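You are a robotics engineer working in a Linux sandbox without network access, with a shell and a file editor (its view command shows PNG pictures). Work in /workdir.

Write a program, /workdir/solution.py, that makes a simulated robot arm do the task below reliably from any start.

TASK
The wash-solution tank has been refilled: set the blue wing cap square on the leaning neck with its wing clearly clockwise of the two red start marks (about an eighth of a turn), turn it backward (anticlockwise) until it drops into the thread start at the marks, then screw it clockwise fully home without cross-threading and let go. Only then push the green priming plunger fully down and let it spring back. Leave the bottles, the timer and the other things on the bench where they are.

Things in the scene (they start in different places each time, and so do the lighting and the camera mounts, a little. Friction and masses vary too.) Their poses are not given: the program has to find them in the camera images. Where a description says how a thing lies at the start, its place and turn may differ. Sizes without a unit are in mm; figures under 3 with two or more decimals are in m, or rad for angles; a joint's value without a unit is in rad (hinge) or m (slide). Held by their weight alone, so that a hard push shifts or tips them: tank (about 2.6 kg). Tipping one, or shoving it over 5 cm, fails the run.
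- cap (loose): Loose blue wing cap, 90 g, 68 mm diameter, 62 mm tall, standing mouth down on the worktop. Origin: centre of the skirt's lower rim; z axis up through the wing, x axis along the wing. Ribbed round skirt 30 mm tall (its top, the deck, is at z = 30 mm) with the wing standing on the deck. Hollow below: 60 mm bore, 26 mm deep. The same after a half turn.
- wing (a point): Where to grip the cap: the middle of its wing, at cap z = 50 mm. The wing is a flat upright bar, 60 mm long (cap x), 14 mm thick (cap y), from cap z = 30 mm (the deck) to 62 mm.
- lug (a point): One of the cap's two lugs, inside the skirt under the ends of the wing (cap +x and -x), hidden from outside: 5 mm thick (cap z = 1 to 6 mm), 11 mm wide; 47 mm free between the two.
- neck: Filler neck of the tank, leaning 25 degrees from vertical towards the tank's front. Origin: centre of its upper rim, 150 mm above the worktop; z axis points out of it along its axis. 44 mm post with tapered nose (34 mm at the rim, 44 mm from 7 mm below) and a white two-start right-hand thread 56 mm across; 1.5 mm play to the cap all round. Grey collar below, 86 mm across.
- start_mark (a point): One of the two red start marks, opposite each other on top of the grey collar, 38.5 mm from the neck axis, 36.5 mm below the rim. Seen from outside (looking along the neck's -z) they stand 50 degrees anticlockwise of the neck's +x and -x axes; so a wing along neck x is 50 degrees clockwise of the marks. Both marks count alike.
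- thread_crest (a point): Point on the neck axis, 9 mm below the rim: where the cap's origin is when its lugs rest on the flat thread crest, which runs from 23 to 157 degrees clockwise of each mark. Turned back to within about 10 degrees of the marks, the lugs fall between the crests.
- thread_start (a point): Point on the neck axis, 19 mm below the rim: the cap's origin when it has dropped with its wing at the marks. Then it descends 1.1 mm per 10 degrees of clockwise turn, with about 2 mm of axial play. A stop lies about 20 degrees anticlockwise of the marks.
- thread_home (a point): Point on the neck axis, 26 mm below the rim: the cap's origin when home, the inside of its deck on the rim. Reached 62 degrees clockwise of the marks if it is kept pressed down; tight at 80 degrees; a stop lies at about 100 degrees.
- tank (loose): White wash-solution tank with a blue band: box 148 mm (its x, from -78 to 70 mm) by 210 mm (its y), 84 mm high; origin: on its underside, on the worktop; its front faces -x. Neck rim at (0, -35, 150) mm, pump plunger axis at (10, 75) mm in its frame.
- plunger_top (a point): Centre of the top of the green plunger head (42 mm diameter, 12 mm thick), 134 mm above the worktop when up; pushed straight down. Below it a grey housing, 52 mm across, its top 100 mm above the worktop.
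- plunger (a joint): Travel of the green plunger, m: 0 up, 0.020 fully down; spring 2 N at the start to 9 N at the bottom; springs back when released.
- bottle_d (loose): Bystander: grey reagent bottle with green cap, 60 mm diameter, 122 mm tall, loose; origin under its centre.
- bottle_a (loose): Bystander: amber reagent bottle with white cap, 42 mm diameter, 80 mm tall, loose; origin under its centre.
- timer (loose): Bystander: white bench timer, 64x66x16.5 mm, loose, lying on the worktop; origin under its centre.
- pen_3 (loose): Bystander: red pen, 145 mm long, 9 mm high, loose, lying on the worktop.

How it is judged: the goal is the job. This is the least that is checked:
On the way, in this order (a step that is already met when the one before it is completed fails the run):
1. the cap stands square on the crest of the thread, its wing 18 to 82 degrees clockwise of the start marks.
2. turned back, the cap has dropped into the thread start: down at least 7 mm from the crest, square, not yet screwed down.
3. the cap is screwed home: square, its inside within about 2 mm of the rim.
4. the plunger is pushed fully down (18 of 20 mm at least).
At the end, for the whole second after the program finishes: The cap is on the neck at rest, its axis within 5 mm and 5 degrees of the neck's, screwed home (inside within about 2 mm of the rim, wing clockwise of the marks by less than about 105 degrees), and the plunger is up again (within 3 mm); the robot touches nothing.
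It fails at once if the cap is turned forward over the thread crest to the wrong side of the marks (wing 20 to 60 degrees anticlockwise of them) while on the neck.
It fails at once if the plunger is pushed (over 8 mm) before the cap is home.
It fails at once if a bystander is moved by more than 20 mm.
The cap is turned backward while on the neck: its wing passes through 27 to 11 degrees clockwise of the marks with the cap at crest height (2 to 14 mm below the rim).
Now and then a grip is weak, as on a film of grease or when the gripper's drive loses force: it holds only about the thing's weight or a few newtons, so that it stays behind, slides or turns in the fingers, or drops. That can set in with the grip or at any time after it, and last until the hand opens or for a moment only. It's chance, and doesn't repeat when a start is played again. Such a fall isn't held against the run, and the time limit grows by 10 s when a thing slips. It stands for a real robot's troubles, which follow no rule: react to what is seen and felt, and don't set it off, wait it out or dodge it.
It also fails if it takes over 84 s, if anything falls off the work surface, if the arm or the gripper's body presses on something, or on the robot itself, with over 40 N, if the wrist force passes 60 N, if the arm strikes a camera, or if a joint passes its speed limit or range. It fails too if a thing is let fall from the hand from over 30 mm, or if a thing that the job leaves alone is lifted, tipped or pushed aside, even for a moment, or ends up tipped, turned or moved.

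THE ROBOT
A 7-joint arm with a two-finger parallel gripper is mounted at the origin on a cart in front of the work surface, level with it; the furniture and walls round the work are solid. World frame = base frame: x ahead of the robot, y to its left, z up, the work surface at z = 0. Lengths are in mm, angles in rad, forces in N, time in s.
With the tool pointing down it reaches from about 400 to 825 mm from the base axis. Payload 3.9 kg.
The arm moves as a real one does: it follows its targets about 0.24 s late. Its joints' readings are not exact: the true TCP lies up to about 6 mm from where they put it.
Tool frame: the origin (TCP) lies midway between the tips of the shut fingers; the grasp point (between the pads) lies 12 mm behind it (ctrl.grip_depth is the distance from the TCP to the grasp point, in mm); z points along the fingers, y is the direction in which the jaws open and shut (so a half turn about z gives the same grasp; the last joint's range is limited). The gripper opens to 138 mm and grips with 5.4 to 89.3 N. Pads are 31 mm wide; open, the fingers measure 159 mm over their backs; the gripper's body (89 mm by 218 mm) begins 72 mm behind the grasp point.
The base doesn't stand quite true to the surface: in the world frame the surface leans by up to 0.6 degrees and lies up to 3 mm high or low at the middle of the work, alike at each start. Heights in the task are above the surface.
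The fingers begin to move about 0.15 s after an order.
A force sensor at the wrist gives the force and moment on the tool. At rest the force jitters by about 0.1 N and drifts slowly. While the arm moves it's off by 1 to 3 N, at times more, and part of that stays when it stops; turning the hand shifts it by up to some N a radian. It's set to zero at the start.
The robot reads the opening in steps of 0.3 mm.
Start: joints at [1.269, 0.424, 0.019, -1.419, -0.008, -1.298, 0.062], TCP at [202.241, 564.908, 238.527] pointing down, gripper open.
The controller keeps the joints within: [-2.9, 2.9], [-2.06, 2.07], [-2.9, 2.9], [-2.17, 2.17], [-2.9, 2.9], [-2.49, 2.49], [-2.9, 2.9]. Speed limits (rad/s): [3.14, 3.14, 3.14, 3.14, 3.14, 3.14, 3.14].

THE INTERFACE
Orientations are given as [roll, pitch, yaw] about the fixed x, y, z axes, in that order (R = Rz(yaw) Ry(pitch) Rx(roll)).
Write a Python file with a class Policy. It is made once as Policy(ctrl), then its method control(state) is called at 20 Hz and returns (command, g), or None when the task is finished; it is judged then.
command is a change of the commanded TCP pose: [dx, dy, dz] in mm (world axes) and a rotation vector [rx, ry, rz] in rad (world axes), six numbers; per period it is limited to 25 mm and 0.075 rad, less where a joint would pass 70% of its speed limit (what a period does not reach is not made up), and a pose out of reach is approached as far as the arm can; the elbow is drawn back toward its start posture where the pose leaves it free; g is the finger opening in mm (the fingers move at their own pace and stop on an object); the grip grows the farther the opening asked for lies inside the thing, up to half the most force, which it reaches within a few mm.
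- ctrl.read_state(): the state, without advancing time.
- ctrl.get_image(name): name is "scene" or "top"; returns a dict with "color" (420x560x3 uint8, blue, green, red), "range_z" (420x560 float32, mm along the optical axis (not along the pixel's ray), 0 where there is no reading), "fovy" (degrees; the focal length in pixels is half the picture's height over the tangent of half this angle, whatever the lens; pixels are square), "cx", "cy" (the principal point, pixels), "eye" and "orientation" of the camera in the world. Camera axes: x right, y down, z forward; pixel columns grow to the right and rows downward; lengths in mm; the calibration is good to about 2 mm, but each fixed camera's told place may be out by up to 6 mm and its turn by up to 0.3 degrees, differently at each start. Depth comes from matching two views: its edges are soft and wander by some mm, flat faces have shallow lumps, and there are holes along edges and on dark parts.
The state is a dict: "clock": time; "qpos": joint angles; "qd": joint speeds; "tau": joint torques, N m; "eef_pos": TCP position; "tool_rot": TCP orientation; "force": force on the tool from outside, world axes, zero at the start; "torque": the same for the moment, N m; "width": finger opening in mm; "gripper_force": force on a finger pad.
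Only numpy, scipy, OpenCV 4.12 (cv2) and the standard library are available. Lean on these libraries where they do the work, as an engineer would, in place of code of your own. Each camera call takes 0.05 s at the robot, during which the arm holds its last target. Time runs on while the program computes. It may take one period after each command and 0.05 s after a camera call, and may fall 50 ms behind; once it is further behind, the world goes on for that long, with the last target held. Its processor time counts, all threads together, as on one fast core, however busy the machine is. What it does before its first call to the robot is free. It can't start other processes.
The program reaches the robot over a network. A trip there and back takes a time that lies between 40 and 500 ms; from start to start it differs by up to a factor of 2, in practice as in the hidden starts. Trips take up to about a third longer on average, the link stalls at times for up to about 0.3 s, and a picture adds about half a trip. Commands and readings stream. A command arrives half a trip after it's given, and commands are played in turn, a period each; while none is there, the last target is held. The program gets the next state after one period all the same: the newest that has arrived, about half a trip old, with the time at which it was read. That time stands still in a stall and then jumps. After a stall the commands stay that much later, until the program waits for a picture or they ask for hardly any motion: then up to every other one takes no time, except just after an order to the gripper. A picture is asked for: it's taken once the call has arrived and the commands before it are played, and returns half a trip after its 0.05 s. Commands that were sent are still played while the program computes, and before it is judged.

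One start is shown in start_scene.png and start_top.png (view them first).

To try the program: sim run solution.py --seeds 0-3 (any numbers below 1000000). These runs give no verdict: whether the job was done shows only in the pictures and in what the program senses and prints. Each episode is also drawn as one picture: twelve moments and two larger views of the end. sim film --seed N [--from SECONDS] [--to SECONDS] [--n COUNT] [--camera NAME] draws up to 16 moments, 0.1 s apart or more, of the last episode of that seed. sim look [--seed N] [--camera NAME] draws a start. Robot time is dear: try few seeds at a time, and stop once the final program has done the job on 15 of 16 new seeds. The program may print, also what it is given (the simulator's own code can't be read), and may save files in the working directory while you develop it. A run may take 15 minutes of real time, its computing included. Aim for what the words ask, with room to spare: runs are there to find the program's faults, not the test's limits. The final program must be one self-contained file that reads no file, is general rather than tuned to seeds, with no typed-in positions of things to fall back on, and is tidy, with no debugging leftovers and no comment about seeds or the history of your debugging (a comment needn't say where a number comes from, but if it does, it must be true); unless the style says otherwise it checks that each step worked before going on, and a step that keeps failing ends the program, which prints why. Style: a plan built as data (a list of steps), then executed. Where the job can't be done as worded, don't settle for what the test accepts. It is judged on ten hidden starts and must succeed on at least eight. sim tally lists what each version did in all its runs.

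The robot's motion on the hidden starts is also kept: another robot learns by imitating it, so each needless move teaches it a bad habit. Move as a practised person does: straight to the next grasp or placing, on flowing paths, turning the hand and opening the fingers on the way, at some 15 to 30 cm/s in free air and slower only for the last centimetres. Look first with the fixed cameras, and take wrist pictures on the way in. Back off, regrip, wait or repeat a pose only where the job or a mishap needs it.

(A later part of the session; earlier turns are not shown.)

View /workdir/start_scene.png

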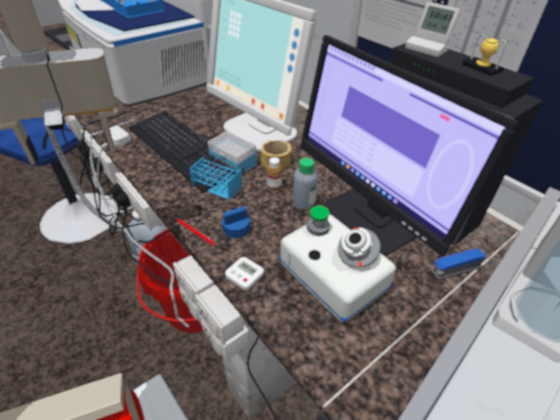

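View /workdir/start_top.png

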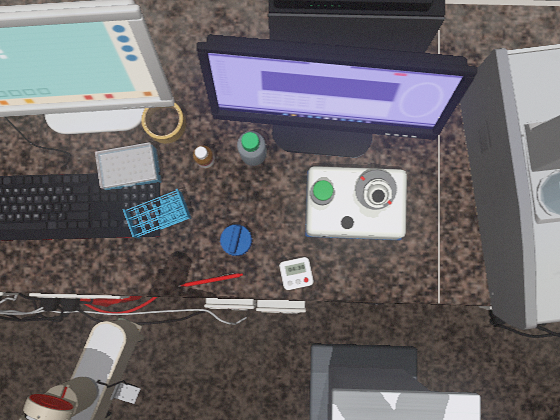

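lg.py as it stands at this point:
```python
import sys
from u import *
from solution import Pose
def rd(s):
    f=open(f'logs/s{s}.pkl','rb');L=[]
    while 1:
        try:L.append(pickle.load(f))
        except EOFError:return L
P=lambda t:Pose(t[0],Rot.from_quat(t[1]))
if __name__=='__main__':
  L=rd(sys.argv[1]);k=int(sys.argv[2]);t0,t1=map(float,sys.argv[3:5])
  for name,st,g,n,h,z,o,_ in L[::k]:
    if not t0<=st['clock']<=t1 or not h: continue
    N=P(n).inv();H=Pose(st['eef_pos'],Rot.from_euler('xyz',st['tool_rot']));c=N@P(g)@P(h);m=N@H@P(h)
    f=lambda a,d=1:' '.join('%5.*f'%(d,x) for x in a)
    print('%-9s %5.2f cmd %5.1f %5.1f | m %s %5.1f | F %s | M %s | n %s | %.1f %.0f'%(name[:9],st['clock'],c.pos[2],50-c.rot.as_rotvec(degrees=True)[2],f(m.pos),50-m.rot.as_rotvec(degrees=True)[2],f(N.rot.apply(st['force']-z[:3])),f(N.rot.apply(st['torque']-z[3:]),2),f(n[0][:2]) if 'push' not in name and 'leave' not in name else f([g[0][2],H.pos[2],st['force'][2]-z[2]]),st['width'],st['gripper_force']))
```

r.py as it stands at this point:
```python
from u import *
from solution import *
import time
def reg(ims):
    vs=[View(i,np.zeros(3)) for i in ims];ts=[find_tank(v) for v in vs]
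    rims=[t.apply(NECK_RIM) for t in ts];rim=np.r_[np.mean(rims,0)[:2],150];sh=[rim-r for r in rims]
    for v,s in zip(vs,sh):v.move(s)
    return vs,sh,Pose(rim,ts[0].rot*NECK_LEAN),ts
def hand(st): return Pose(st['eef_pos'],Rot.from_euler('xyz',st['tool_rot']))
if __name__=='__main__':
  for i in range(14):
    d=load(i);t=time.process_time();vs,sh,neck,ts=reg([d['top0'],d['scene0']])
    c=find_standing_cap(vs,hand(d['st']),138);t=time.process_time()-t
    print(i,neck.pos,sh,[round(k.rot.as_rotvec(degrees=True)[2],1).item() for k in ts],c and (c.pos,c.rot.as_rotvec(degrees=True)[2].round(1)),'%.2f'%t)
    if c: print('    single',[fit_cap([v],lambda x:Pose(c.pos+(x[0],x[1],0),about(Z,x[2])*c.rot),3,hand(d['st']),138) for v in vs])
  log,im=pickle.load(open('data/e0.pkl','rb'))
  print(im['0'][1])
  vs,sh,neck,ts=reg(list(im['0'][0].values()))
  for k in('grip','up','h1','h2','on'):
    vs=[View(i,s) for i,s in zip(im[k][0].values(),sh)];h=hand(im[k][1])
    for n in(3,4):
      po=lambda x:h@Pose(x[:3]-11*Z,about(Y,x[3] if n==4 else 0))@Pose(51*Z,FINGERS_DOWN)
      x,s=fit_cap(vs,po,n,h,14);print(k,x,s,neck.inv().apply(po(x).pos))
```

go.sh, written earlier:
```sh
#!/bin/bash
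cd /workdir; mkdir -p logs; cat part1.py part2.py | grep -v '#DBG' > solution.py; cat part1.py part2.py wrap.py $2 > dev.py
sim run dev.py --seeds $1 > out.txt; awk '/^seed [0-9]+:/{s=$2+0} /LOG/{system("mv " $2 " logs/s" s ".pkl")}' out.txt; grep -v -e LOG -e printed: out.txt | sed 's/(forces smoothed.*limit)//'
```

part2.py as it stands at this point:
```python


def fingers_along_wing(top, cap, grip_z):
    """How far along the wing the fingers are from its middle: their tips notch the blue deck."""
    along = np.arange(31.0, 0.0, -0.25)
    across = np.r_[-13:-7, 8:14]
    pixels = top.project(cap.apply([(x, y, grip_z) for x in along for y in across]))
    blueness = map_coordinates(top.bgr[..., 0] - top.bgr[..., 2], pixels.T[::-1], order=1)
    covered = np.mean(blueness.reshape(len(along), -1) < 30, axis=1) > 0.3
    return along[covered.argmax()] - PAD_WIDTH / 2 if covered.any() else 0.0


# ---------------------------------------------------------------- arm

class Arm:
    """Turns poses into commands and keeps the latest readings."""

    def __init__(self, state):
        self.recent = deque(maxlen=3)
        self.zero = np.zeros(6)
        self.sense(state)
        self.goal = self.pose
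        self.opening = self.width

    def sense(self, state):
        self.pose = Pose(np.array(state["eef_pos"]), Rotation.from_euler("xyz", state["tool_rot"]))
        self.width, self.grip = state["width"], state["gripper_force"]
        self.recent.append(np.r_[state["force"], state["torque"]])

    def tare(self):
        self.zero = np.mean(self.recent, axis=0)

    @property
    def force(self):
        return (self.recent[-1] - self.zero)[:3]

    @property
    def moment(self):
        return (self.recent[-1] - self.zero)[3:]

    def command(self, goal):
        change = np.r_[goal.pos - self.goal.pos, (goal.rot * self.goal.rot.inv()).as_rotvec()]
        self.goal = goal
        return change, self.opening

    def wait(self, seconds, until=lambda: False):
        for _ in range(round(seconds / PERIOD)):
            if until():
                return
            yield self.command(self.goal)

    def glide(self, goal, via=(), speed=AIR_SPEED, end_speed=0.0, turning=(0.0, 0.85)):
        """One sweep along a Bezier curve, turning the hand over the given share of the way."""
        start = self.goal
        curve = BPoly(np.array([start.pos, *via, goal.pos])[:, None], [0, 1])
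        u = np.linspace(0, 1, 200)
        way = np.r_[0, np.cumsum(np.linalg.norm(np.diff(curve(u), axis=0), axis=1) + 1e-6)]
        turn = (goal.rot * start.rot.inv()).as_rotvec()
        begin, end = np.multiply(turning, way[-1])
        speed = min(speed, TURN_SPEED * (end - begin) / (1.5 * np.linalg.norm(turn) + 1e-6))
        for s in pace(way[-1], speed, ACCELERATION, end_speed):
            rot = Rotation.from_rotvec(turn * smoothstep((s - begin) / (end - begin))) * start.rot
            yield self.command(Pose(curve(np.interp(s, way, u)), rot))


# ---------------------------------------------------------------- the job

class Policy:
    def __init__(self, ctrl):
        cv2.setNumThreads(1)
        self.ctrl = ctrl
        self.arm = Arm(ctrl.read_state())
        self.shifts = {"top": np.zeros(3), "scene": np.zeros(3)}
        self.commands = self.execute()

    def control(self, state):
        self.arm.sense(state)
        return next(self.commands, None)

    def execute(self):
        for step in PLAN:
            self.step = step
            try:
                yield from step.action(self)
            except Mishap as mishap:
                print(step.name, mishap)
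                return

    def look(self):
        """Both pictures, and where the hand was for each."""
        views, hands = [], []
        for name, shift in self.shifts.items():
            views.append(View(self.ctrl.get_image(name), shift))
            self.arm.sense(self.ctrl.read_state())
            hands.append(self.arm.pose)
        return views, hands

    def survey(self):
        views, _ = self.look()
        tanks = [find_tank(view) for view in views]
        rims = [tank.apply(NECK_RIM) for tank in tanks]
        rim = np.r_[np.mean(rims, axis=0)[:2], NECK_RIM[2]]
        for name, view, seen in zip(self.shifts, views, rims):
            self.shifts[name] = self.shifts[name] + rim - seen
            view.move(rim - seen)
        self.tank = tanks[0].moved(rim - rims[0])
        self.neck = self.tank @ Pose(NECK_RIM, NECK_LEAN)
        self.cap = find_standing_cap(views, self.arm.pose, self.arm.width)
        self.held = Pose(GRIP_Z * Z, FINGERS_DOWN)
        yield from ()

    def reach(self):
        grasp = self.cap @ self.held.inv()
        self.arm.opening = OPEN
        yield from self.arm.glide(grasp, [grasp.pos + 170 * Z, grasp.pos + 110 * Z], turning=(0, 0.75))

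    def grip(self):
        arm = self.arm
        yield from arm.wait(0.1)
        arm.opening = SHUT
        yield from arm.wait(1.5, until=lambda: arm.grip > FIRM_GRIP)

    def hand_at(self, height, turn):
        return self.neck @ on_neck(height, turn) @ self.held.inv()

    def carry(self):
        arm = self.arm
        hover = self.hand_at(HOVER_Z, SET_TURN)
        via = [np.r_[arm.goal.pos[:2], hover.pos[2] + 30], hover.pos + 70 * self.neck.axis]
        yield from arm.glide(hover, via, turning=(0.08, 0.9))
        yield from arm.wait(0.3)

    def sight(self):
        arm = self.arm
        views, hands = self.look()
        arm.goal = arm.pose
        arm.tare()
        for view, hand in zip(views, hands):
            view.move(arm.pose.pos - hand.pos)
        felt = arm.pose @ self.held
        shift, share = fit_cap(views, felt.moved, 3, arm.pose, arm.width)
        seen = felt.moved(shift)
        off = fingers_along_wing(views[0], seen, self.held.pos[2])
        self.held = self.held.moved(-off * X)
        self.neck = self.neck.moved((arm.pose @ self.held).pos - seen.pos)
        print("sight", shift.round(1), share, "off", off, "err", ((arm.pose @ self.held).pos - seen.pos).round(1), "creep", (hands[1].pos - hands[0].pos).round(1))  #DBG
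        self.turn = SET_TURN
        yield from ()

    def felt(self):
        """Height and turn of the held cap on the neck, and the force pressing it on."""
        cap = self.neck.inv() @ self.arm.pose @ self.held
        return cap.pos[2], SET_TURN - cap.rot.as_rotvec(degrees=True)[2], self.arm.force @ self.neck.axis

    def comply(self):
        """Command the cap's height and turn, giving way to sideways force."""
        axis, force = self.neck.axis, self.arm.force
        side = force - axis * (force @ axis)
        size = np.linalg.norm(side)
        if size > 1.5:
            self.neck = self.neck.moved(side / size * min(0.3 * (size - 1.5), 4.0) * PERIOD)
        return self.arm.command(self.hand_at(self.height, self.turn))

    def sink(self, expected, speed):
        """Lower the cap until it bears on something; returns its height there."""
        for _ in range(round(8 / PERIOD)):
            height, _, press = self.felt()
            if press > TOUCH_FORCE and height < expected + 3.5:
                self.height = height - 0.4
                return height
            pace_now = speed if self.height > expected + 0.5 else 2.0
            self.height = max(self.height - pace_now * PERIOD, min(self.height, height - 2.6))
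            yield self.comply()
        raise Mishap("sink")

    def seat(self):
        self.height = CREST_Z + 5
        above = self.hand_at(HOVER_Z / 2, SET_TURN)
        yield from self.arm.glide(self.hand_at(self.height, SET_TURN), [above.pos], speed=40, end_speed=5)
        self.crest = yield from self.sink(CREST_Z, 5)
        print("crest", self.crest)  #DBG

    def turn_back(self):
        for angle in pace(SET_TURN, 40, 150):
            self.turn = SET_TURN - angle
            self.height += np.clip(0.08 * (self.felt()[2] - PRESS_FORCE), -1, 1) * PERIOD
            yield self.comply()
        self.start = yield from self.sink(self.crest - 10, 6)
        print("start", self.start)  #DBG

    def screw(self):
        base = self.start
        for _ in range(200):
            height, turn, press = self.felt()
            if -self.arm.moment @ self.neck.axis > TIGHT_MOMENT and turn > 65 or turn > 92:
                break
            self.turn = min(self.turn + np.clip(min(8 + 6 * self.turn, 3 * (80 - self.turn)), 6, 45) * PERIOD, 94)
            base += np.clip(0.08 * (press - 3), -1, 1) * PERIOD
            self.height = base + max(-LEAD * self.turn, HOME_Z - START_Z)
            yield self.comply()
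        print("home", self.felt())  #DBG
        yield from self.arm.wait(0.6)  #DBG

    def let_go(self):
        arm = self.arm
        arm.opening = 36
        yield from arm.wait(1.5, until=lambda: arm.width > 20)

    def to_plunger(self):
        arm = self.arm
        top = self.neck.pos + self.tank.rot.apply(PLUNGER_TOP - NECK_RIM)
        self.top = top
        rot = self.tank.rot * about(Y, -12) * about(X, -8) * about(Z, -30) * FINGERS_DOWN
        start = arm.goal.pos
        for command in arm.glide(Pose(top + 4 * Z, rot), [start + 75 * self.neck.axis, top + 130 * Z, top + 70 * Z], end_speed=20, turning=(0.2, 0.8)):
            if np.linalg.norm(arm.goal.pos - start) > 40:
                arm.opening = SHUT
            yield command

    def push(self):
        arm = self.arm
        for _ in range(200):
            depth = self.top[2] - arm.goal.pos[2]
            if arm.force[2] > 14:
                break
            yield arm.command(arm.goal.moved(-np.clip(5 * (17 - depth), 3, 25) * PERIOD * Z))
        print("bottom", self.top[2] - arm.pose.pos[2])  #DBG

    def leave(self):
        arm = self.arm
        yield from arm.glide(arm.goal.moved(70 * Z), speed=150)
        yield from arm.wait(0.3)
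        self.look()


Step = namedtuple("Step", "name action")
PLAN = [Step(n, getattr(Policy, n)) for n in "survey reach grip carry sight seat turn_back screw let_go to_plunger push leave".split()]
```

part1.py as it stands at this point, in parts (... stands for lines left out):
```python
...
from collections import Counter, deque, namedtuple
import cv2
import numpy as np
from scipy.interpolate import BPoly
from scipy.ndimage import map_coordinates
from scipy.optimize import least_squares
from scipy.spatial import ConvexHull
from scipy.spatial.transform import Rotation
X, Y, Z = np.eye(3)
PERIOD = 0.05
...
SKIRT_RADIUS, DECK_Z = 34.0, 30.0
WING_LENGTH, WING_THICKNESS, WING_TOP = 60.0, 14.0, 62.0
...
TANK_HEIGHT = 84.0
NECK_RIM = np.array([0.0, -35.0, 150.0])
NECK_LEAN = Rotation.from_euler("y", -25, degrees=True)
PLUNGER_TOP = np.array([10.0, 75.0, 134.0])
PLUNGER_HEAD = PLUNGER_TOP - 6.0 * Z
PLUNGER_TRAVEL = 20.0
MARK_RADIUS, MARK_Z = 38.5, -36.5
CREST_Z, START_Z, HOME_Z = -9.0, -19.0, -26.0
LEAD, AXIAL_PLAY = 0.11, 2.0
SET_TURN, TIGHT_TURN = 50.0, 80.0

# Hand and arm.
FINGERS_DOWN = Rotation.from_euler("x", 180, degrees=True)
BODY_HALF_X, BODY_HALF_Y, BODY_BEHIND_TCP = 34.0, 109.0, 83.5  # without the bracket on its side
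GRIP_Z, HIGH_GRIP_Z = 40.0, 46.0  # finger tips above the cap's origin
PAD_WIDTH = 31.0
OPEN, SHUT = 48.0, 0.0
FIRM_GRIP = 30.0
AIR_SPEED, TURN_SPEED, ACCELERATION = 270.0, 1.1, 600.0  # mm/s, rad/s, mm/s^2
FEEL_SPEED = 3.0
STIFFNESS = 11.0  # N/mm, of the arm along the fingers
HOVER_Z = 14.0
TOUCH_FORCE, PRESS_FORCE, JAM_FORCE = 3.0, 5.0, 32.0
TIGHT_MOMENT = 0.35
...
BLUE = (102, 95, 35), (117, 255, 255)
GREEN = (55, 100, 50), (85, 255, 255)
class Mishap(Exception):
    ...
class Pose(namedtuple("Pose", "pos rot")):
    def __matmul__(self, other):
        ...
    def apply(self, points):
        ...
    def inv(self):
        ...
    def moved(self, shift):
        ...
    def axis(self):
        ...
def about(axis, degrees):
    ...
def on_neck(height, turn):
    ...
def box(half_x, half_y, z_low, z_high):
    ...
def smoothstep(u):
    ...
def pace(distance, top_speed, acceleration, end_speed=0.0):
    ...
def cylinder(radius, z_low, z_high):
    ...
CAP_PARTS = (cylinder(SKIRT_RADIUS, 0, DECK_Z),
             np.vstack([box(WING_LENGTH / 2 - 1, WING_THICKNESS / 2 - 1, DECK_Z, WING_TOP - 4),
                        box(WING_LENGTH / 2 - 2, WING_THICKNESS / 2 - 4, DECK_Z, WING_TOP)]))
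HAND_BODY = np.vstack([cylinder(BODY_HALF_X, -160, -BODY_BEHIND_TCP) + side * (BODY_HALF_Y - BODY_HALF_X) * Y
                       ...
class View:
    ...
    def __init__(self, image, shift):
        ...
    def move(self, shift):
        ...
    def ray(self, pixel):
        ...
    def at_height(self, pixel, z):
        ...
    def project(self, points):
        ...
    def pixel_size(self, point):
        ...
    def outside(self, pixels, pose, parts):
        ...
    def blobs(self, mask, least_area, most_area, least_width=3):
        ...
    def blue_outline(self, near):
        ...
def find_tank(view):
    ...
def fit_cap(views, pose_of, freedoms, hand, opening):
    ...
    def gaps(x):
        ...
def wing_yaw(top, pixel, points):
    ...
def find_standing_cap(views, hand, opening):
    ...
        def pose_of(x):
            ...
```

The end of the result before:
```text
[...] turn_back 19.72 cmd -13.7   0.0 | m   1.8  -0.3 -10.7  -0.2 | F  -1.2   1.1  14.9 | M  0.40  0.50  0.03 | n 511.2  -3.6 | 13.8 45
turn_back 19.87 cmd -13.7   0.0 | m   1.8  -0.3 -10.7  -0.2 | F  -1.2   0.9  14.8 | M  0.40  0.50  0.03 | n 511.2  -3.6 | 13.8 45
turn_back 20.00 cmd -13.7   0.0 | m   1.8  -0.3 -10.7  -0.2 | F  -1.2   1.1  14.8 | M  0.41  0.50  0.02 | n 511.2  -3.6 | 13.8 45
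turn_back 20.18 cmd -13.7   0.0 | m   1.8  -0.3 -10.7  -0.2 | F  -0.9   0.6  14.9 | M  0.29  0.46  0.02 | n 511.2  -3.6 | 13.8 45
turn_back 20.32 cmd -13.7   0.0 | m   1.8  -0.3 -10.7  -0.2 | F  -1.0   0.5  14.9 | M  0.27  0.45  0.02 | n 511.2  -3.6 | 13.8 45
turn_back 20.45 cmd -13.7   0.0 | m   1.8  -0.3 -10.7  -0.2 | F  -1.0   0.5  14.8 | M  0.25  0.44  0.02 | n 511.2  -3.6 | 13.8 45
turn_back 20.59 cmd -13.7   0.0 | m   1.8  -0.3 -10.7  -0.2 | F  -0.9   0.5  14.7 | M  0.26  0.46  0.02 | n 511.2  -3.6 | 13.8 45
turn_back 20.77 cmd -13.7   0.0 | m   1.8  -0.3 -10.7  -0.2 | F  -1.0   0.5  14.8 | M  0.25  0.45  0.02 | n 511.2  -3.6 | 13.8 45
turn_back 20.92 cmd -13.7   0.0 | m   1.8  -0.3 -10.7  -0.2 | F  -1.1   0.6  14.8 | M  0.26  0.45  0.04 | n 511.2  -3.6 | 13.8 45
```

```bash
cd /workdir; python3 - <<'E'
s=open('part2.py').read()
s=s.replace('''hover.pos[2] + 30], hover.pos + 70 * self.neck.axis]
        yield from arm.glide(hover, via, turning=(0.08, 0.9))
        yield from arm.wait(0.3)''','''hover.pos[2] + 30], *(hover.pos + k * self.neck.axis for k in (55, 45))]
        yield from arm.glide(hover, via, turning=(0.08, 0.85))
        yield from arm.wait(0.7)''')
a=s.index('    def comply');b=s.index('    def screw')
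s=s[:a]+'''    def perch(self):
        """How far across the wing the cap bears: small on its lugs, large on the edge of its skirt."""
        cap = self.arm.pose @ self.held
        force, moment = cap.rot.inv().apply([self.arm.force, self.arm.moment])
        if force[2] < TOUCH_FORCE:
            return 0.0
        return (1000 * moment[0] - (SENSOR_BEHIND_TCP + self.held.pos[2]) * force[1]) / force[2]

    def comply(self, centre=False):
        """Command the cap's height and turn, giving way to sideways force."""
        axis, force = self.neck.axis, self.arm.force
        side = force - axis * (force @ axis)
        size = np.linalg.norm(side)
        if centre and abs(self.perch()) > 9:
            across = (self.arm.pose @ self.held).rot.apply(Y)
            self.neck = self.neck.moved(np.sign(self.perch()) * 2.5 * PERIOD * across)
        elif size > 2:
            self.neck = self.neck.moved(side / size * min(0.4 * (size - 2), 4.0) * PERIOD)
        return self.arm.command(self.hand_at(self.height, self.turn))

    def seat(self):
        self.height = CREST_Z + 4
        above = self.hand_at(HOVER_Z / 2, SET_TURN)
        yield from self.arm.glide(self.hand_at(self.height, SET_TURN), [above.pos], speed=40, end_speed=5)
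        steady = 0
        for _ in range(round(8 / PERIOD)):
            height, _, press = self.felt()
            if press > TOUCH_FORCE:
                self.height = height - 1.2
            elif self.height > height - 2.2 or self.height > CREST_Z + 1:
                self.height -= 5 * PERIOD
            steady = steady + 1 if press > TOUCH_FORCE and abs(self.perch()) < 12 else 0
            if steady >= 4:
                break
            yield self.comply(centre=True)
        self.crest = height
        print("crest", self.crest, _ * PERIOD)  #DBG

    def turn_back(self):
        for angle in pace(SET_TURN, 35, 150):
            self.turn = SET_TURN - angle
            self.height = self.crest - np.interp(self.turn, (0, 12), (2.5, 0.8))
            yield self.comply()
        for _ in range(round(6 / PERIOD)):
            height, _t, press = self.felt()
            if height < self.crest - 8:
                break
            floor = self.crest - 10.5 if height < self.crest - 3 else height - 3
            self.height = max(self.height - 15 * PERIOD, min(self.height, floor))
            yield self.comply(centre=_t < 12 and height > self.crest - 3)
        else:
            raise Mishap("no drop")
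        self.start = self.crest - 10
        print("drop", _ * PERIOD)  #DBG

'''+s[b:]
open('part2.py','w').write(s)
E
sed -i 's/^PAD_WIDTH = 31.0/PAD_WIDTH, SENSOR_BEHIND_TCP = 31.0, 152.0/' part1.py
./go.sh 0; python3 lg.py 0 3 7.5 99
```

```text
seed 0: ran (26.32 s, 0.07 s of it while the program computed)
  peaks : {'wrist_N': 22.46, 'joint_speed': 0.31}
    sight [-4.3 -5.3  1.9] 0.9111111111111111 off 1.75 err [ 2.8  5.5 -2.6] creep [ 0.   1.7 -0. ]
    crest -5.920359371090598 2.5000618585355
    drop 1.05
    home (np.float64(-22.679736367047667), np.float64(92.05634885693593), np.float64(7.978317827780461))
    bottom 18.141880286334498
seed 0 drawn, picture: /workdir/pics/film_17_0.png
1 run
seat       8.27 cmd  11.5  49.8 | m  -0.7  -7.6  17.0  49.8 | F  -0.1  -0.1  -0.2 | M  0.00 -0.01  0.01 | n 512.8   1.5 | 13.8 45
seat       8.42 cmd   6.2  49.9 | m  -0.7  -7.5  17.0  49.7 | F  -0.1  -0.2  -0.1 | M  0.01  0.00  0.01 | n 512.8   1.5 | 13.8 45
seat       8.53 cmd   0.6  50.0 | m  -0.7  -7.5  17.0  49.7 | F  -0.1  -0.1   0.1 | M -0.00 -0.00 -0.00 | n 512.8   1.5 | 13.8 45
seat       8.69 cmd  -4.4  50.0 | m  -0.2  -6.3  15.0  49.8 | F  -0.3  -0.7   0.1 | M -0.03  0.01  0.01 | n 512.8   1.5 | 13.8 45
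seat       8.86 cmd  -5.5  50.0 | m  -0.7  -4.8  10.4  49.9 | F  -0.8  -0.2  -0.2 | M  0.01  0.01  0.00 | n 512.8   1.5 | 13.8 45
seat       9.00 cmd  -6.2  50.0 | m  -0.3  -3.5   5.9  50.0 | F  -0.2  -0.9   0.5 | M -0.02  0.01  0.00 | n 512.8   1.5 | 13.8 45
seat       9.17 cmd  -7.0  50.0 | m  -0.1  -1.4   0.0  50.0 | F  -0.1  -0.3  -0.3 | M  0.00  0.01  0.00 | n 512.8   1.5 | 13.8 45
seat       9.29 cmd  -7.8  50.0 | m  -0.1  -0.8  -3.2  50.0 | F  -0.0  -0.3  -0.2 | M -0.01  0.01  0.01 | n 512.8   1.5 | 13.8 45
seat       9.45 cmd  -8.0  50.0 | m   0.1  -0.5  -5.1  50.0 | F  -0.2  -0.2   0.1 | M -0.01  0.01  0.01 | n 512.8   1.5 | 13.8 45
seat       9.62 cmd  -6.9  50.0 | m   0.1  -0.6  -5.7  50.0 | F  -1.1  -1.0   9.2 | M -0.16  0.36  0.01 | n 512.8   1.6 | 13.8 45
turn_back  9.77 cmd  -6.7  49.1 | m   0.2  -0.5  -6.0  50.0 | F  -2.3  -1.8  17.0 | M -0.36  0.58 -0.00 | n 512.8   1.6 | 13.8 45
turn_back  9.91 cmd  -6.7  44.9 | m   1.1  -0.3  -6.4  49.8 | F  -1.0  -1.7  16.5 | M -0.35  0.37  0.01 | n 512.8   1.6 | 13.8 45
turn_back 10.07 cmd  -6.7  39.7 | m   1.2  -0.3  -6.5  49.8 | F  -0.8  -1.9  16.7 | M -0.35  0.34  0.01 | n 512.8   1.6 | 13.8 45
turn_back 10.22 cmd  -6.7  34.4 | m   1.2  -0.3  -6.5  49.7 | F  -0.9  -2.0  16.7 | M -0.35  0.33 -0.00 | n 512.8   1.6 | 13.8 45
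turn_back 10.32 cmd  -6.7  29.2 | m   1.5  -0.1  -6.6  49.0 | F  -0.3  -1.7  17.5 | M -0.29  0.25 -0.08 | n 512.8   1.6 | 13.8 45
turn_back 10.51 cmd  -6.7  23.9 | m   2.1   1.7  -7.0  44.4 | F   0.2  -1.6  19.1 | M -0.34  0.03 -0.11 | n 512.8   1.6 | 13.8 45
turn_back 10.67 cmd  -6.7  18.7 | m   1.8   1.4  -7.2  39.3 | F   0.7  -2.0  18.5 | M -0.40  0.02 -0.09 | n 512.8   1.6 | 13.8 45
turn_back 10.79 cmd  -6.7  13.4 | m   1.7   0.7  -7.3  35.1 | F  -1.1  -2.3  18.0 | M -0.34 -0.01 -0.09 | n 512.8   1.6 | 13.8 45
turn_back 10.97 cmd  -7.3   8.2 | m   1.5   0.7  -7.5  29.1 | F  -0.6  -0.6  15.8 | M -0.26 -0.03 -0.09 | n 512.8   1.6 | 13.8 45
turn_back 11.09 cmd  -7.9   3.8 | m   1.6  -0.2  -7.6  24.8 | F  -1.0  -2.1  16.5 | M -0.33 -0.02 -0.06 | n 512.8   1.6 | 13.8 45
turn_back 11.27 cmd  -8.3   1.1 | m   2.0  -1.4  -7.6  18.9 | F  -0.8  -1.9  15.6 | M -0.41 -0.20 -0.06 | n 512.8   1.6 | 13.8 45
turn_back 11.38 cmd  -8.4   0.0 | m   2.4  -2.1  -7.6  15.0 | F   0.1  -1.8  13.7 | M -0.28 -0.46 -0.08 | n 512.8   1.6 | 13.8 45
turn_back 11.57 cmd -10.7   0.0 | m   1.0  -0.6  -9.1   8.6 | F  -0.8  -1.8  -0.1 | M -0.32 -1.08  0.00 | n 512.8   1.4 | 13.8 45
turn_back 11.72 cmd -12.9   0.0 | m   1.1   0.5  -9.9   4.6 | F   2.4  -0.1  -0.3 | M -0.08 -0.69 -0.03 | n 512.9   1.4 | 13.8 45
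turn_back 11.85 cmd -15.2   0.0 | m   1.1   0.5 -10.2   2.1 | F   2.5  -0.2   0.1 | M -0.01 -0.77  0.01 | n 512.9   1.4 | 13.8 45
turn_back 12.00 cmd -16.4   0.0 | m   0.9   0.4 -10.1   0.7 | F   3.2   0.2   0.0 | M  0.04 -0.92 -0.00 | n 513.0   1.4 | 13.8 45
turn_back 12.17 cmd -16.4   0.0 | m   0.9   0.3 -10.6   0.1 | F   2.4   1.0   0.2 | M  0.21 -0.78  0.02 | n 513.0   1.4 | 13.8 45
turn_back 12.30 cmd -16.4   0.0 | m   1.0   0.3 -11.1  -0.0 | F   1.6   1.0   0.8 | M  0.16 -0.64  0.02 | n 513.0   1.4 | 13.8 45
turn_back 12.47 cmd -16.4   0.0 | m   1.0   0.4 -13.8  -0.0 | F   2.2   1.5   0.7 | M  0.22 -0.76  0.02 | n 513.0   1.4 | 13.8 45
screw     12.61 cmd -16.1   1.6 | m   0.9   0.3 -15.3  -0.0 | F   2.9   1.5   0.7 | M  0.22 -0.90  0.02 | n 513.1   1.5 | 13.8 45
screw     12.77 cmd -16.5   5.1 | m   0.8   0.4 -16.0  -0.0 | F   3.4   1.0   0.8 | M  0.13 -0.99  0.01 | n 513.2   1.5 | 13.8 45
screw     12.92 cmd -17.3  11.5 | m   0.7   0.4 -16.2  -0.0 | F   3.4   1.0   0.7 | M  0.14 -0.99  0.02 | n 513.2   1.5 | 13.8 45
screw     13.07 cmd -18.0  18.3 | m   0.6   0.5 -16.2   0.2 | F   3.8   0.8   0.9 | M  0.07 -1.04  0.03 | n 513.3   1.5 | 13.8 45
screw     13.22 cmd -18.8  25.0 | m   0.6   0.6 -16.9   2.5 | F   3.5   0.5   0.6 | M  0.09 -0.99  0.06 | n 513.4   1.5 | 13.8 45
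screw     13.37 cmd -19.6  31.8 | m   0.2   0.3 -17.4   6.5 | F   6.5   1.0   0.5 | M  0.11 -1.75  0.07 | n 513.6   1.5 | 13.8 45
screw     13.49 cmd -20.3  38.5 | m  -0.9   0.1 -18.0  11.2 | F   6.5   1.1   4.4 | M  0.25 -2.08  0.08 | n 513.8   1.5 | 13.8 45
screw     13.67 cmd -21.1  45.3 | m  -1.1   0.3 -18.9  18.7 | F   7.6   0.9   3.6 | M  0.22 -2.04  0.05 | n 514.1   1.5 | 13.8 45
screw     13.79 cmd -21.8  52.0 | m  -1.4  -0.2 -19.6  24.2 | F   7.6  -0.6   3.5 | M  0.08 -2.07  0.06 | n 514.4   1.5 | 13.8 45
screw     13.96 cmd -22.5  58.8 | m  -1.7  -0.4 -20.5  31.7 | F   6.8  -0.1   4.0 | M  0.07 -2.03  0.06 | n 514.7   1.4 | 13.8 45
screw     14.12 cmd -23.1  65.5 | m  -2.0  -0.2 -21.3  38.8 | F   7.6   0.5   3.3 | M  0.13 -1.95  0.06 | n 515.0   1.4 | 13.8 45
screw     14.24 cmd -23.1  71.1 | m  -2.3  -0.4 -22.0  44.5 | F   7.1  -0.1   2.7 | M  0.07 -1.90  0.07 | n 515.3   1.4 | 13.8 45
screw     14.41 cmd -23.1  74.5 | m  -2.5  -0.2 -22.9  52.0 | F   7.7   0.2   3.1 | M  0.18 -1.80  0.06 | n 515.5   1.3 | 13.8 45
screw     14.57 cmd -23.1  76.6 | m  -2.9  -0.5 -23.7  59.1 | F   7.1  -0.5   4.0 | M  0.09 -1.70  0.06 | n 515.8   1.3 | 13.8 45
screw     14.71 cmd -23.0  77.9 | m  -3.1  -1.0 -23.8  65.2 | F   4.4  -0.9  11.6 | M  0.03 -1.12  0.08 | n 516.0   1.2 | 13.8 45
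screw     14.85 cmd -22.9  78.9 | m  -3.2  -0.9 -23.8  70.0 | F   3.5  -1.0  13.1 | M  0.07 -0.96  0.08 | n 516.1   1.2 | 13.8 45
screw     14.99 cmd -22.7  79.8 | m  -3.3  -0.6 -23.8  73.3 | F   3.7  -1.1  13.0 | M  0.11 -0.94  0.11 | n 516.2   1.1 | 13.8 45
screw     15.17 cmd -22.6  80.7 | m  -3.3  -0.3 -23.8  75.9 | F   3.7  -1.1  12.2 | M  0.19 -0.90  0.19 | n 516.3   1.1 | 13.8 45
screw     15.30 cmd -22.5  81.6 | m  -3.3   0.0 -23.8  77.1 | F   4.4  -1.4  10.5 | M  0.24 -0.94  0.20 | n 516.4   1.0 | 13.8 45
screw     15.47 cmd -22.4  82.5 | m  -3.3   0.3 -23.8  78.2 | F   4.3  -1.3   9.1 | M  0.27 -0.92  0.25 | n 516.5   1.0 | 13.8 45
screw     15.61 cmd -22.4  83.4 | m  -3.3   0.5 -23.8  79.1 | F   4.9  -1.4   7.7 | M  0.30 -0.93  0.30 | n 516.7   0.9 | 13.8 45
screw     15.77 cmd -22.3  84.3 | m  -3.5   0.6 -23.8  80.0 | F   4.7  -1.2   7.9 | M  0.25 -0.90  0.33 | n 516.8   0.8 | 13.8 45
screw     15.91 cmd -22.3  85.2 | m  -3.8   0.7 -23.7  80.8 | F   4.2  -0.8   7.8 | M  0.25 -0.86  0.34 | n 516.9   0.8 | 13.8 45
screw     16.07 cmd -22.2  86.1 | m  -4.2   0.7 -23.6  81.7 | F   4.4  -1.3   8.0 | M  0.22 -0.88  0.36 | n 517.1   0.7 | 13.8 45
screw     16.18 cmd -22.1  87.0 | m  -4.5   0.8 -23.5  82.4 | F   4.2  -1.4   8.3 | M  0.18 -0.90  0.37 | n 517.2   0.6 | 13.8 45
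screw     16.34 cmd -22.1  87.9 | m  -4.9   0.9 -23.4  83.3 | F   4.2  -1.6   8.8 | M  0.12 -0.91  0.42 | n 517.3   0.6 | 13.8 45
screw     16.51 cmd -22.0  88.8 | m  -5.3   0.9 -23.3  84.2 | F   4.2  -1.1   8.7 | M  0.05 -0.95  0.45 | n 517.4   0.5 | 13.8 45
screw     16.66 cmd -22.0  89.7 | m  -5.7   1.0 -23.2  84.7 | F   3.8  -1.2   7.6 | M -0.02 -0.98  0.45 | n 517.5   0.4 | 13.8 45
screw     16.82 cmd -21.9  90.6 | m  -6.1   1.0 -23.1  85.4 | F   3.9  -1.2   7.7 | M -0.11 -1.00  0.51 | n 517.6   0.4 | 13.8 45
screw     16.95 cmd -21.8  91.5 | m  -6.4   1.1 -23.0  86.2 | F   3.8  -1.8   7.9 | M -0.22 -0.99  0.54 | n 517.7   0.3 | 13.8 45
screw     17.12 cmd -21.8  92.4 | m  -6.7   1.2 -23.0  87.1 | F   3.7  -1.5   9.0 | M -0.31 -0.96  0.57 | n 517.8   0.3 | 13.8 45
screw     17.27 cmd -21.7  93.3 | m  -6.9   1.3 -22.9  87.9 | F   2.8  -1.7   7.8 | M -0.39 -0.94  0.59 | n 517.9   0.2 | 13.8 45
screw     17.37 cmd -21.6  94.0 | m  -7.1   1.4 -22.9  88.5 | F   2.9  -1.7   9.4 | M -0.41 -0.84  0.64 | n 517.9   0.1 | 13.8 45
screw     17.56 cmd -21.6  94.0 | m  -7.2   1.5 -22.8  89.6 | F   2.2  -1.6   9.3 | M -0.43 -0.76  0.65 | n 518.0   0.1 | 13.8 45
screw     17.72 cmd -21.5  94.0 | m  -7.3   1.6 -22.8  90.5 | F   1.8  -0.9  10.0 | M -0.42 -0.71  0.67 | n 518.0   0.1 | 13.8 45
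screw     17.82 cmd -21.4  94.0 | m  -7.3   1.6 -22.7  91.1 | F   2.3  -1.0  10.1 | M -0.41 -0.69  0.69 | n 518.0   0.1 | 13.8 45
screw     18.01 cmd -21.3  94.0 | m  -7.4   1.6 -22.7  91.8 | F   2.6  -0.9   9.2 | M -0.40 -0.68  0.69 | n 518.0   0.1 | 13.8 45
screw     18.16 cmd -21.3  94.0 | m  -7.4   1.6 -22.7  92.1 | F   2.9  -0.9   8.0 | M -0.38 -0.73  0.66 | n 518.1   0.0 | 13.8 45
screw     18.31 cmd -21.3  94.0 | m  -7.4   1.6 -22.7  92.1 | F   3.1  -1.1   6.9 | M -0.35 -0.75  0.66 | n 518.1   0.0 | 13.8 45
screw     18.47 cmd -21.3  94.0 | m  -7.4   1.6 -22.7  92.2 | F   3.3  -1.1   5.6 | M -0.36 -0.80  0.65 | n 518.1   0.0 | 13.8 45
screw     18.62 cmd -21.3  94.0 | m  -7.4   1.6 -22.6  92.2 | F   2.9  -0.9   6.2 | M -0.39 -0.78  0.61 | n 518.1   0.0 | 13.8 45
let_go    18.74 cmd -21.3  94.0 | m  -7.4   1.6 -22.6  92.2 | F   3.0  -0.9   6.2 | M -0.37 -0.79  0.60 | n 518.1   0.0 | 13.8 45
let_go    18.88 cmd -21.3  94.0 | m  -7.4   1.6 -22.6  92.2 | F   3.2  -0.9   6.0 | M -0.37 -0.79  0.62 | n 518.1   0.0 | 13.8 45
let_go    19.06 cmd -21.3  94.0 | m  -7.4   1.6 -22.6  92.2 | F   3.1  -0.9   6.0 | M -0.37 -0.79  0.61 | n 518.1   0.0 | 13.8 45
let_go    19.22 cmd -21.3  94.0 | m  -7.4   1.7 -22.6  92.4 | F   3.7  -1.8   5.0 | M -0.14 -0.69  0.36 | n 518.1   0.0 | 14.3 5
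to_plunge 19.37 cmd -17.6  94.0 | m  -8.6   2.7 -22.8  93.8 | F   0.8  -1.1   0.9 | M -0.02 -0.22  0.00 | n 518.1   0.0 | 34.2 0
to_plunge 19.49 cmd  -1.9  94.0 | m  -6.5   2.0 -22.3  93.9 | F   0.3  -1.1   0.9 | M -0.04 -0.12  0.00 | n 518.1   0.0 | 36.0 0
to_plunge 19.67 cmd  21.2  93.9 | m  -2.8   0.8 -21.8  94.1 | F  -0.0  -0.5   1.1 | M -0.03 -0.11  0.01 | n 518.1   0.0 | 36.0 0
to_plunge 19.82 cmd  35.3  90.3 | m  -1.1  -0.5 -21.2  94.3 | F  -0.3  -1.0   1.1 | M -0.02 -0.08  0.01 | n 518.1   0.0 | 36.0 0
to_plunge 19.97 cmd  28.1  84.1 | m   0.4  -5.1 -14.0  94.7 | F   0.4  -3.0   0.2 | M -0.14 -0.11 -0.02 | n 518.1   0.0 | 36.0 0
to_plunge 20.09 cmd   4.2  79.8 | m   2.6   0.7  -1.1  94.6 | F   0.3  -1.9  -0.1 | M -0.07 -0.08  0.01 | n 518.1   0.0 | 36.0 0
to_plunge 20.27 cmd -19.0  78.9 | m  11.4  21.3  20.4  93.4 | F  -0.2  -3.5   1.5 | M -0.15 -0.06 -0.02 | n 518.1   0.0 | 21.2 0
to_plunge 20.42 cmd -36.4  78.9 | m  22.7  49.4  30.5  89.5 | F   0.7  -1.0   2.0 | M -0.03 -0.21 -0.01 | n 518.1   0.0 | 1.0 0
to_plunge 20.57 cmd -47.9  78.9 | m  25.5  79.5  22.7  84.0 | F   0.7   0.7   2.2 | M  0.19 -0.29 -0.04 | n 518.1   0.0 | 0.5 0
to_plunge 20.71 cmd -53.5  78.9 | m  20.1  94.1   3.8  80.9 | F   0.5  -0.3  -0.3 | M  0.17 -0.38 -0.05 | n 518.1   0.0 | 0.5 0
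push      20.87 cmd -56.9  78.9 | m  11.9 101.9 -17.4  79.6 | F  -0.2  -0.9   0.0 | M  0.11 -0.31 -0.06 | n 134.1 178.3  -0.0 | 0.5 0
push      20.97 cmd -60.3  78.9 | m  10.0 106.7 -28.8  79.2 | F   1.8  -0.8  -0.2 | M  0.20 -0.47 -0.06 | n 130.4 167.1   0.6 | 0.5 0
push      21.16 cmd -63.7  78.9 | m  -1.0 106.0 -45.4  79.1 | F   0.5  -0.7   0.7 | M  0.13 -0.38 -0.05 | n 126.6 147.5   0.8 | 0.5 0
push      21.30 cmd -67.1  78.9 | m  -4.7 105.3 -51.8  79.0 | F  -0.4  -0.1   0.8 | M  0.12 -0.37 -0.06 | n 122.9 140.1   0.6 | 0.5 0
push      21.45 cmd -70.1  78.9 | m  -6.9 105.2 -56.1  79.0 | F   0.6  -0.5   3.3 | M  0.11 -0.30 -0.06 | n 119.6 135.3   3.2 | 0.5 1
push      21.62 cmd -71.5  78.9 | m  -8.7 105.2 -60.0  78.9 | F   1.0  -0.5   4.3 | M  0.06 -0.35 -0.03 | n 118.0 131.0   4.3 | 0.5 2
push      21.77 cmd -72.1  78.9 | m -10.4 105.2 -63.7  78.9 | F   1.9   0.0   6.0 | M  0.06 -0.40 -0.04 | n 117.4 127.0   6.2 | 0.5 2
push      21.92 cmd -72.5  78.9 | m -11.8 105.2 -66.9  78.9 | F   2.2  -0.5   7.6 | M  0.03 -0.38 -0.03 | n 116.9 123.4   7.8 | 0.5 3
push      22.07 cmd -72.9  78.9 | m -13.0 105.2 -69.4  78.9 | F   2.3  -0.6   8.3 | M  0.04 -0.35 -0.03 | n 116.5 120.6   8.5 | 0.5 4
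push      22.15 cmd -73.3  78.9 | m -13.5 105.2 -70.6  78.9 | F   1.9  -0.4   8.3 | M  0.04 -0.34 -0.04 | n 116.0 119.4   8.3 | 0.5 4
push      22.37 cmd -73.7  78.9 | m -14.7 105.1 -73.0  78.8 | F   2.3   0.3   9.4 | M  0.08 -0.36 -0.04 | n 115.6 116.6   9.5 | 0.5 4
leave     22.52 cmd -73.1  78.9 | m -15.1 105.1 -73.9  78.6 | F   3.2   0.7  18.3 | M -0.03  0.02 -0.07 | n 116.2 115.7  18.0 | 0.5 9
leave     22.67 cmd -63.0  78.9 | m -15.0 105.1 -73.9  78.4 | F   3.3  -0.1  19.4 | M -0.09  0.05 -0.06 | n 127.4 115.7  19.0 | 0.5 9
leave     22.82 cmd -43.9  78.9 | m -15.1 105.1 -74.0  78.4 | F   3.7   0.3  20.5 | M -0.11  0.06 -0.06 | n 148.5 115.7  20.1 | 0.5 10
leave     22.93 cmd -27.2  78.9 | m -15.1 105.1 -74.0  78.4 | F   3.6   0.3  22.2 | M -0.15  0.15 -0.06 | n 166.9 115.6  21.7 | 0.5 10
leave     23.09 cmd -16.2  78.9 | m -15.1 105.1 -74.0  78.4 | F   3.5  -0.1  22.0 | M -0.20  0.18 -0.05 | n 179.0 115.6  21.4 | 0.5 10
leave     23.25 cmd -11.0  78.9 | m -14.5 105.1 -72.4  78.5 | F   3.3   0.0   8.2 | M  0.13 -0.60 -0.03 | n 184.7 117.3   8.8 | 0.5 4
leave     23.41 cmd -10.5  78.9 | m  -9.7 105.0 -61.5  78.9 | F   4.0   0.5   3.3 | M  0.38 -1.01 -0.07 | n 185.3 129.2   4.7 | 0.5 2
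leave     23.56 cmd -10.5  78.9 | m  -8.4 101.4 -43.2  78.9 | F  -0.5  -1.1  -1.2 | M  0.12 -0.33 -0.06 | n 185.3 146.4  -1.3 | 0.5 0
```

View /workdir/pics/film_17_0.png

```bash
cd /workdir; cat > sg.py <<'E'
import sys
from r import *
from lg import rd,P
for s in sys.argv[1:]:
  L=rd(s);ims=[i for l in L for i in l[-1]]
  vs,sh,neck,ts=reg([i[1] for i in ims[:2]])
  k=[i for i,l in enumerate(L) if l[-1]][1]
  for l in L[k-12:k+4]: print(l[0],l[1]['clock'],neck.inv().apply(l[1]['eef_pos']),neck.inv().apply(l[2][0]),' '.join('%.4f'%q for q in l[1]['qpos']))
  for (n,i,st),d in zip(ims[2:4],sh):
    h=hand(st);v=View(i,d);print(n,st['clock'],neck.inv().apply(h.pos),' '.join('%.4f'%q for q in st['qpos']),st['qd'],[fit_cap([v],lambda x:neck@Pose(np.r_[x,z],about(Z,0)),2,h,14)[0] for z in(12,14,16,18)])
E
python3 sg.py 0
```

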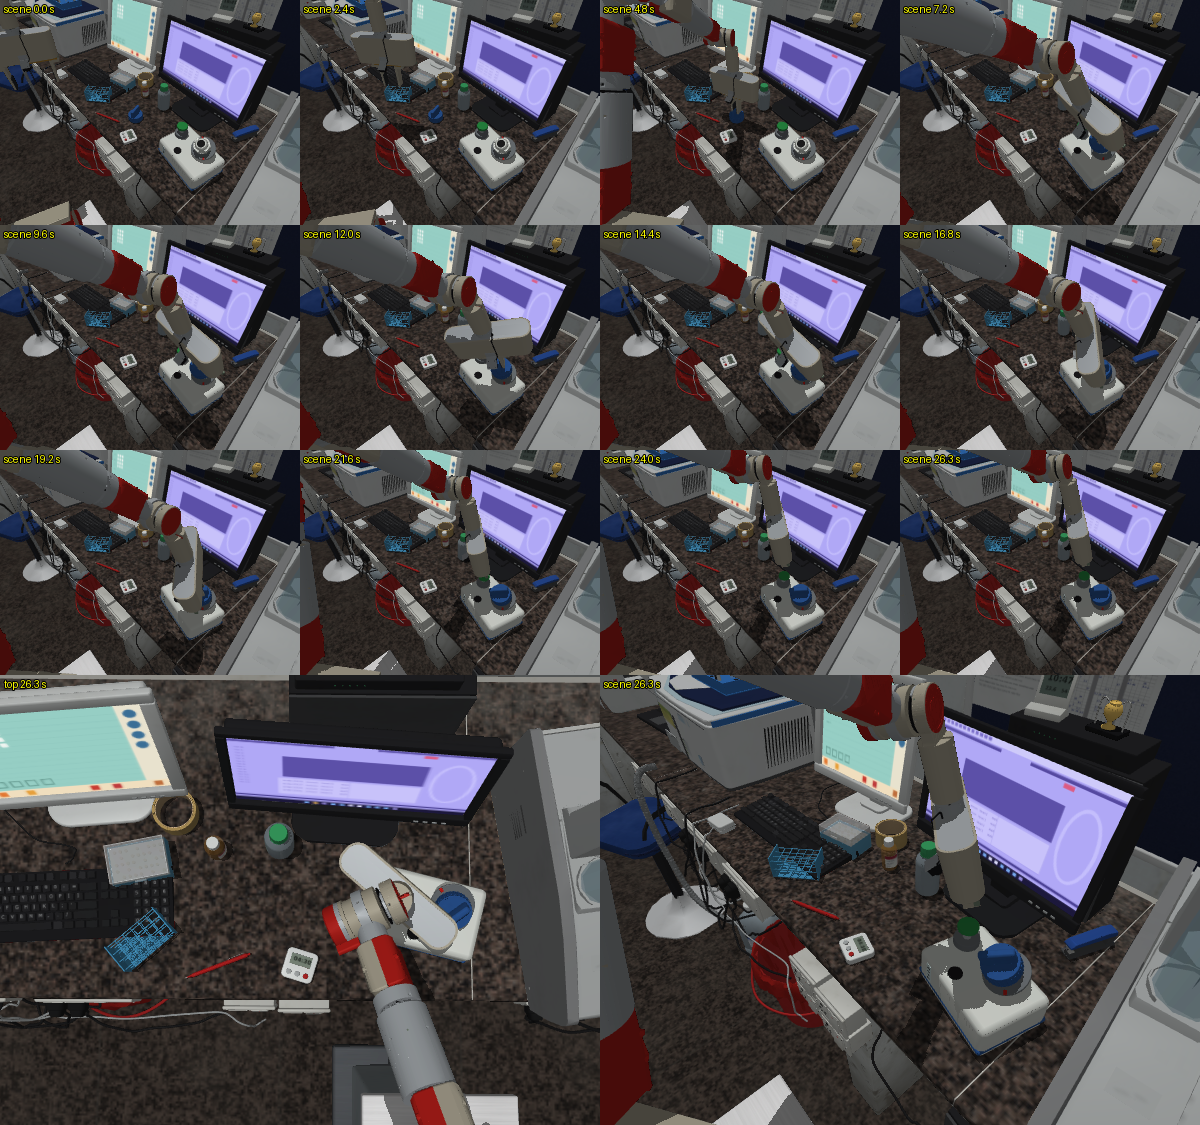

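```text
carry 6.5667 [ 2.37  8.69 82.92] [ 0.  0. 54.] 0.7208 0.0370 -0.5100 -2.0784 -0.2480 -0.6434 0.5570
carry 6.6167 [ 2.93  1.11 79.49] [ 0.  0. 54.] 0.7101 0.0428 -0.5215 -2.0815 -0.2362 -0.6309 0.5357
carry 6.65 [ 2.9  -3.15 77.08] [ 0.  0. 54.] 0.7031 0.0472 -0.5269 -2.0836 -0.2293 -0.6235 0.5233
carry 6.7 [ 2.65 -5.41 73.36] [ 0.  0. 54.] 0.6949 0.0548 -0.5297 -2.0864 -0.2181 -0.6118 0.5069
carry 6.7583 [ 3.15 -5.55 69.17] [ 0.  0. 54.] 0.6870 0.0642 -0.5297 -2.0888 -0.2065 -0.5972 0.4910
carry 6.8083 [ 3.15 -4.72 65.67] [ 0.  0. 54.] 0.6817 0.0722 -0.5281 -2.0906 -0.1980 -0.5863 0.4803
carry 6.8667 [ 2.43 -2.26 62.01] [ 0.  0. 54.] 0.6771 0.0805 -0.5235 -2.0928 -0.1898 -0.5766 0.4708
carry 6.9167 [ 1.92  1.28 59.52] [ 0.  0. 54.] 0.6767 0.0866 -0.5194 -2.0940 -0.1843 -0.5695 0.4650
carry 6.9667 [ 1.4   4.34 58.06] [ 0.  0. 54.] 0.6810 0.0906 -0.5195 -2.0948 -0.1806 -0.5647 0.4606
carry 7.0167 [ 1.18  5.87 56.86] [ 0.  0. 54.] 0.6819 0.0936 -0.5192 -2.0954 -0.1772 -0.5608 0.4569
carry 7.0583 [ 1.38  4.19 56.07] [ 0.  0. 54.] 0.6797 0.0956 -0.5209 -2.0956 -0.1766 -0.5591 0.4554
carry 7.1083 [ 1.19  2.04 55.37] [ 0.  0. 54.] 0.6768 0.0969 -0.5225 -2.0962 -0.1754 -0.5582 0.4542
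seat 7.1583 [ 1.29  0.26 54.78] [ 1.59 -1.05 53.16] 0.6737 0.0981 -0.5235 -2.0966 -0.1745 -0.5570 0.4534
seat 8.1667 [ 1.64 -1.45 53.82] [ 1.69 -0.   51.64] 0.6709 0.1004 -0.5255 -2.0970 -0.1723 -0.5539 0.4522
seat 8.2167 [ 1.72 -1.39 53.83] [ 1.78  1.01 50.01] 0.6710 0.1004 -0.5255 -2.0969 -0.1723 -0.5537 0.4522
seat 8.2667 [ 1.68 -1.41 53.82] [ 1.87  1.93 48.34] 0.6710 0.1004 -0.5255 -2.0970 -0.1723 -0.5537 0.4523
top 7.6583 [ 1.79 -3.2  53.71] 0.6674 0.1004 -0.5255 -2.0970 -0.1723 -0.5543 0.4523 [ 0.01  0.   -0.   -0.   -0.   -0.    0.  ] [array([ -2.13, -10.18]), array([-1.57, -9.73]), array([-1.02, -9.29]), array([-0.46, -8.84])]
scene 8.1167 [ 1.54 -1.53 53.82] 0.6709 0.1004 -0.5255 -2.0970 -0.1723 -0.5542 0.4523 [ 0. -0. -0.  0. -0.  0.  0.] [array([ 0.35, -6.88]), array([ 0.15, -7.69]), array([-0.05, -8.5 ]), array([-0.24, -9.35])]
```

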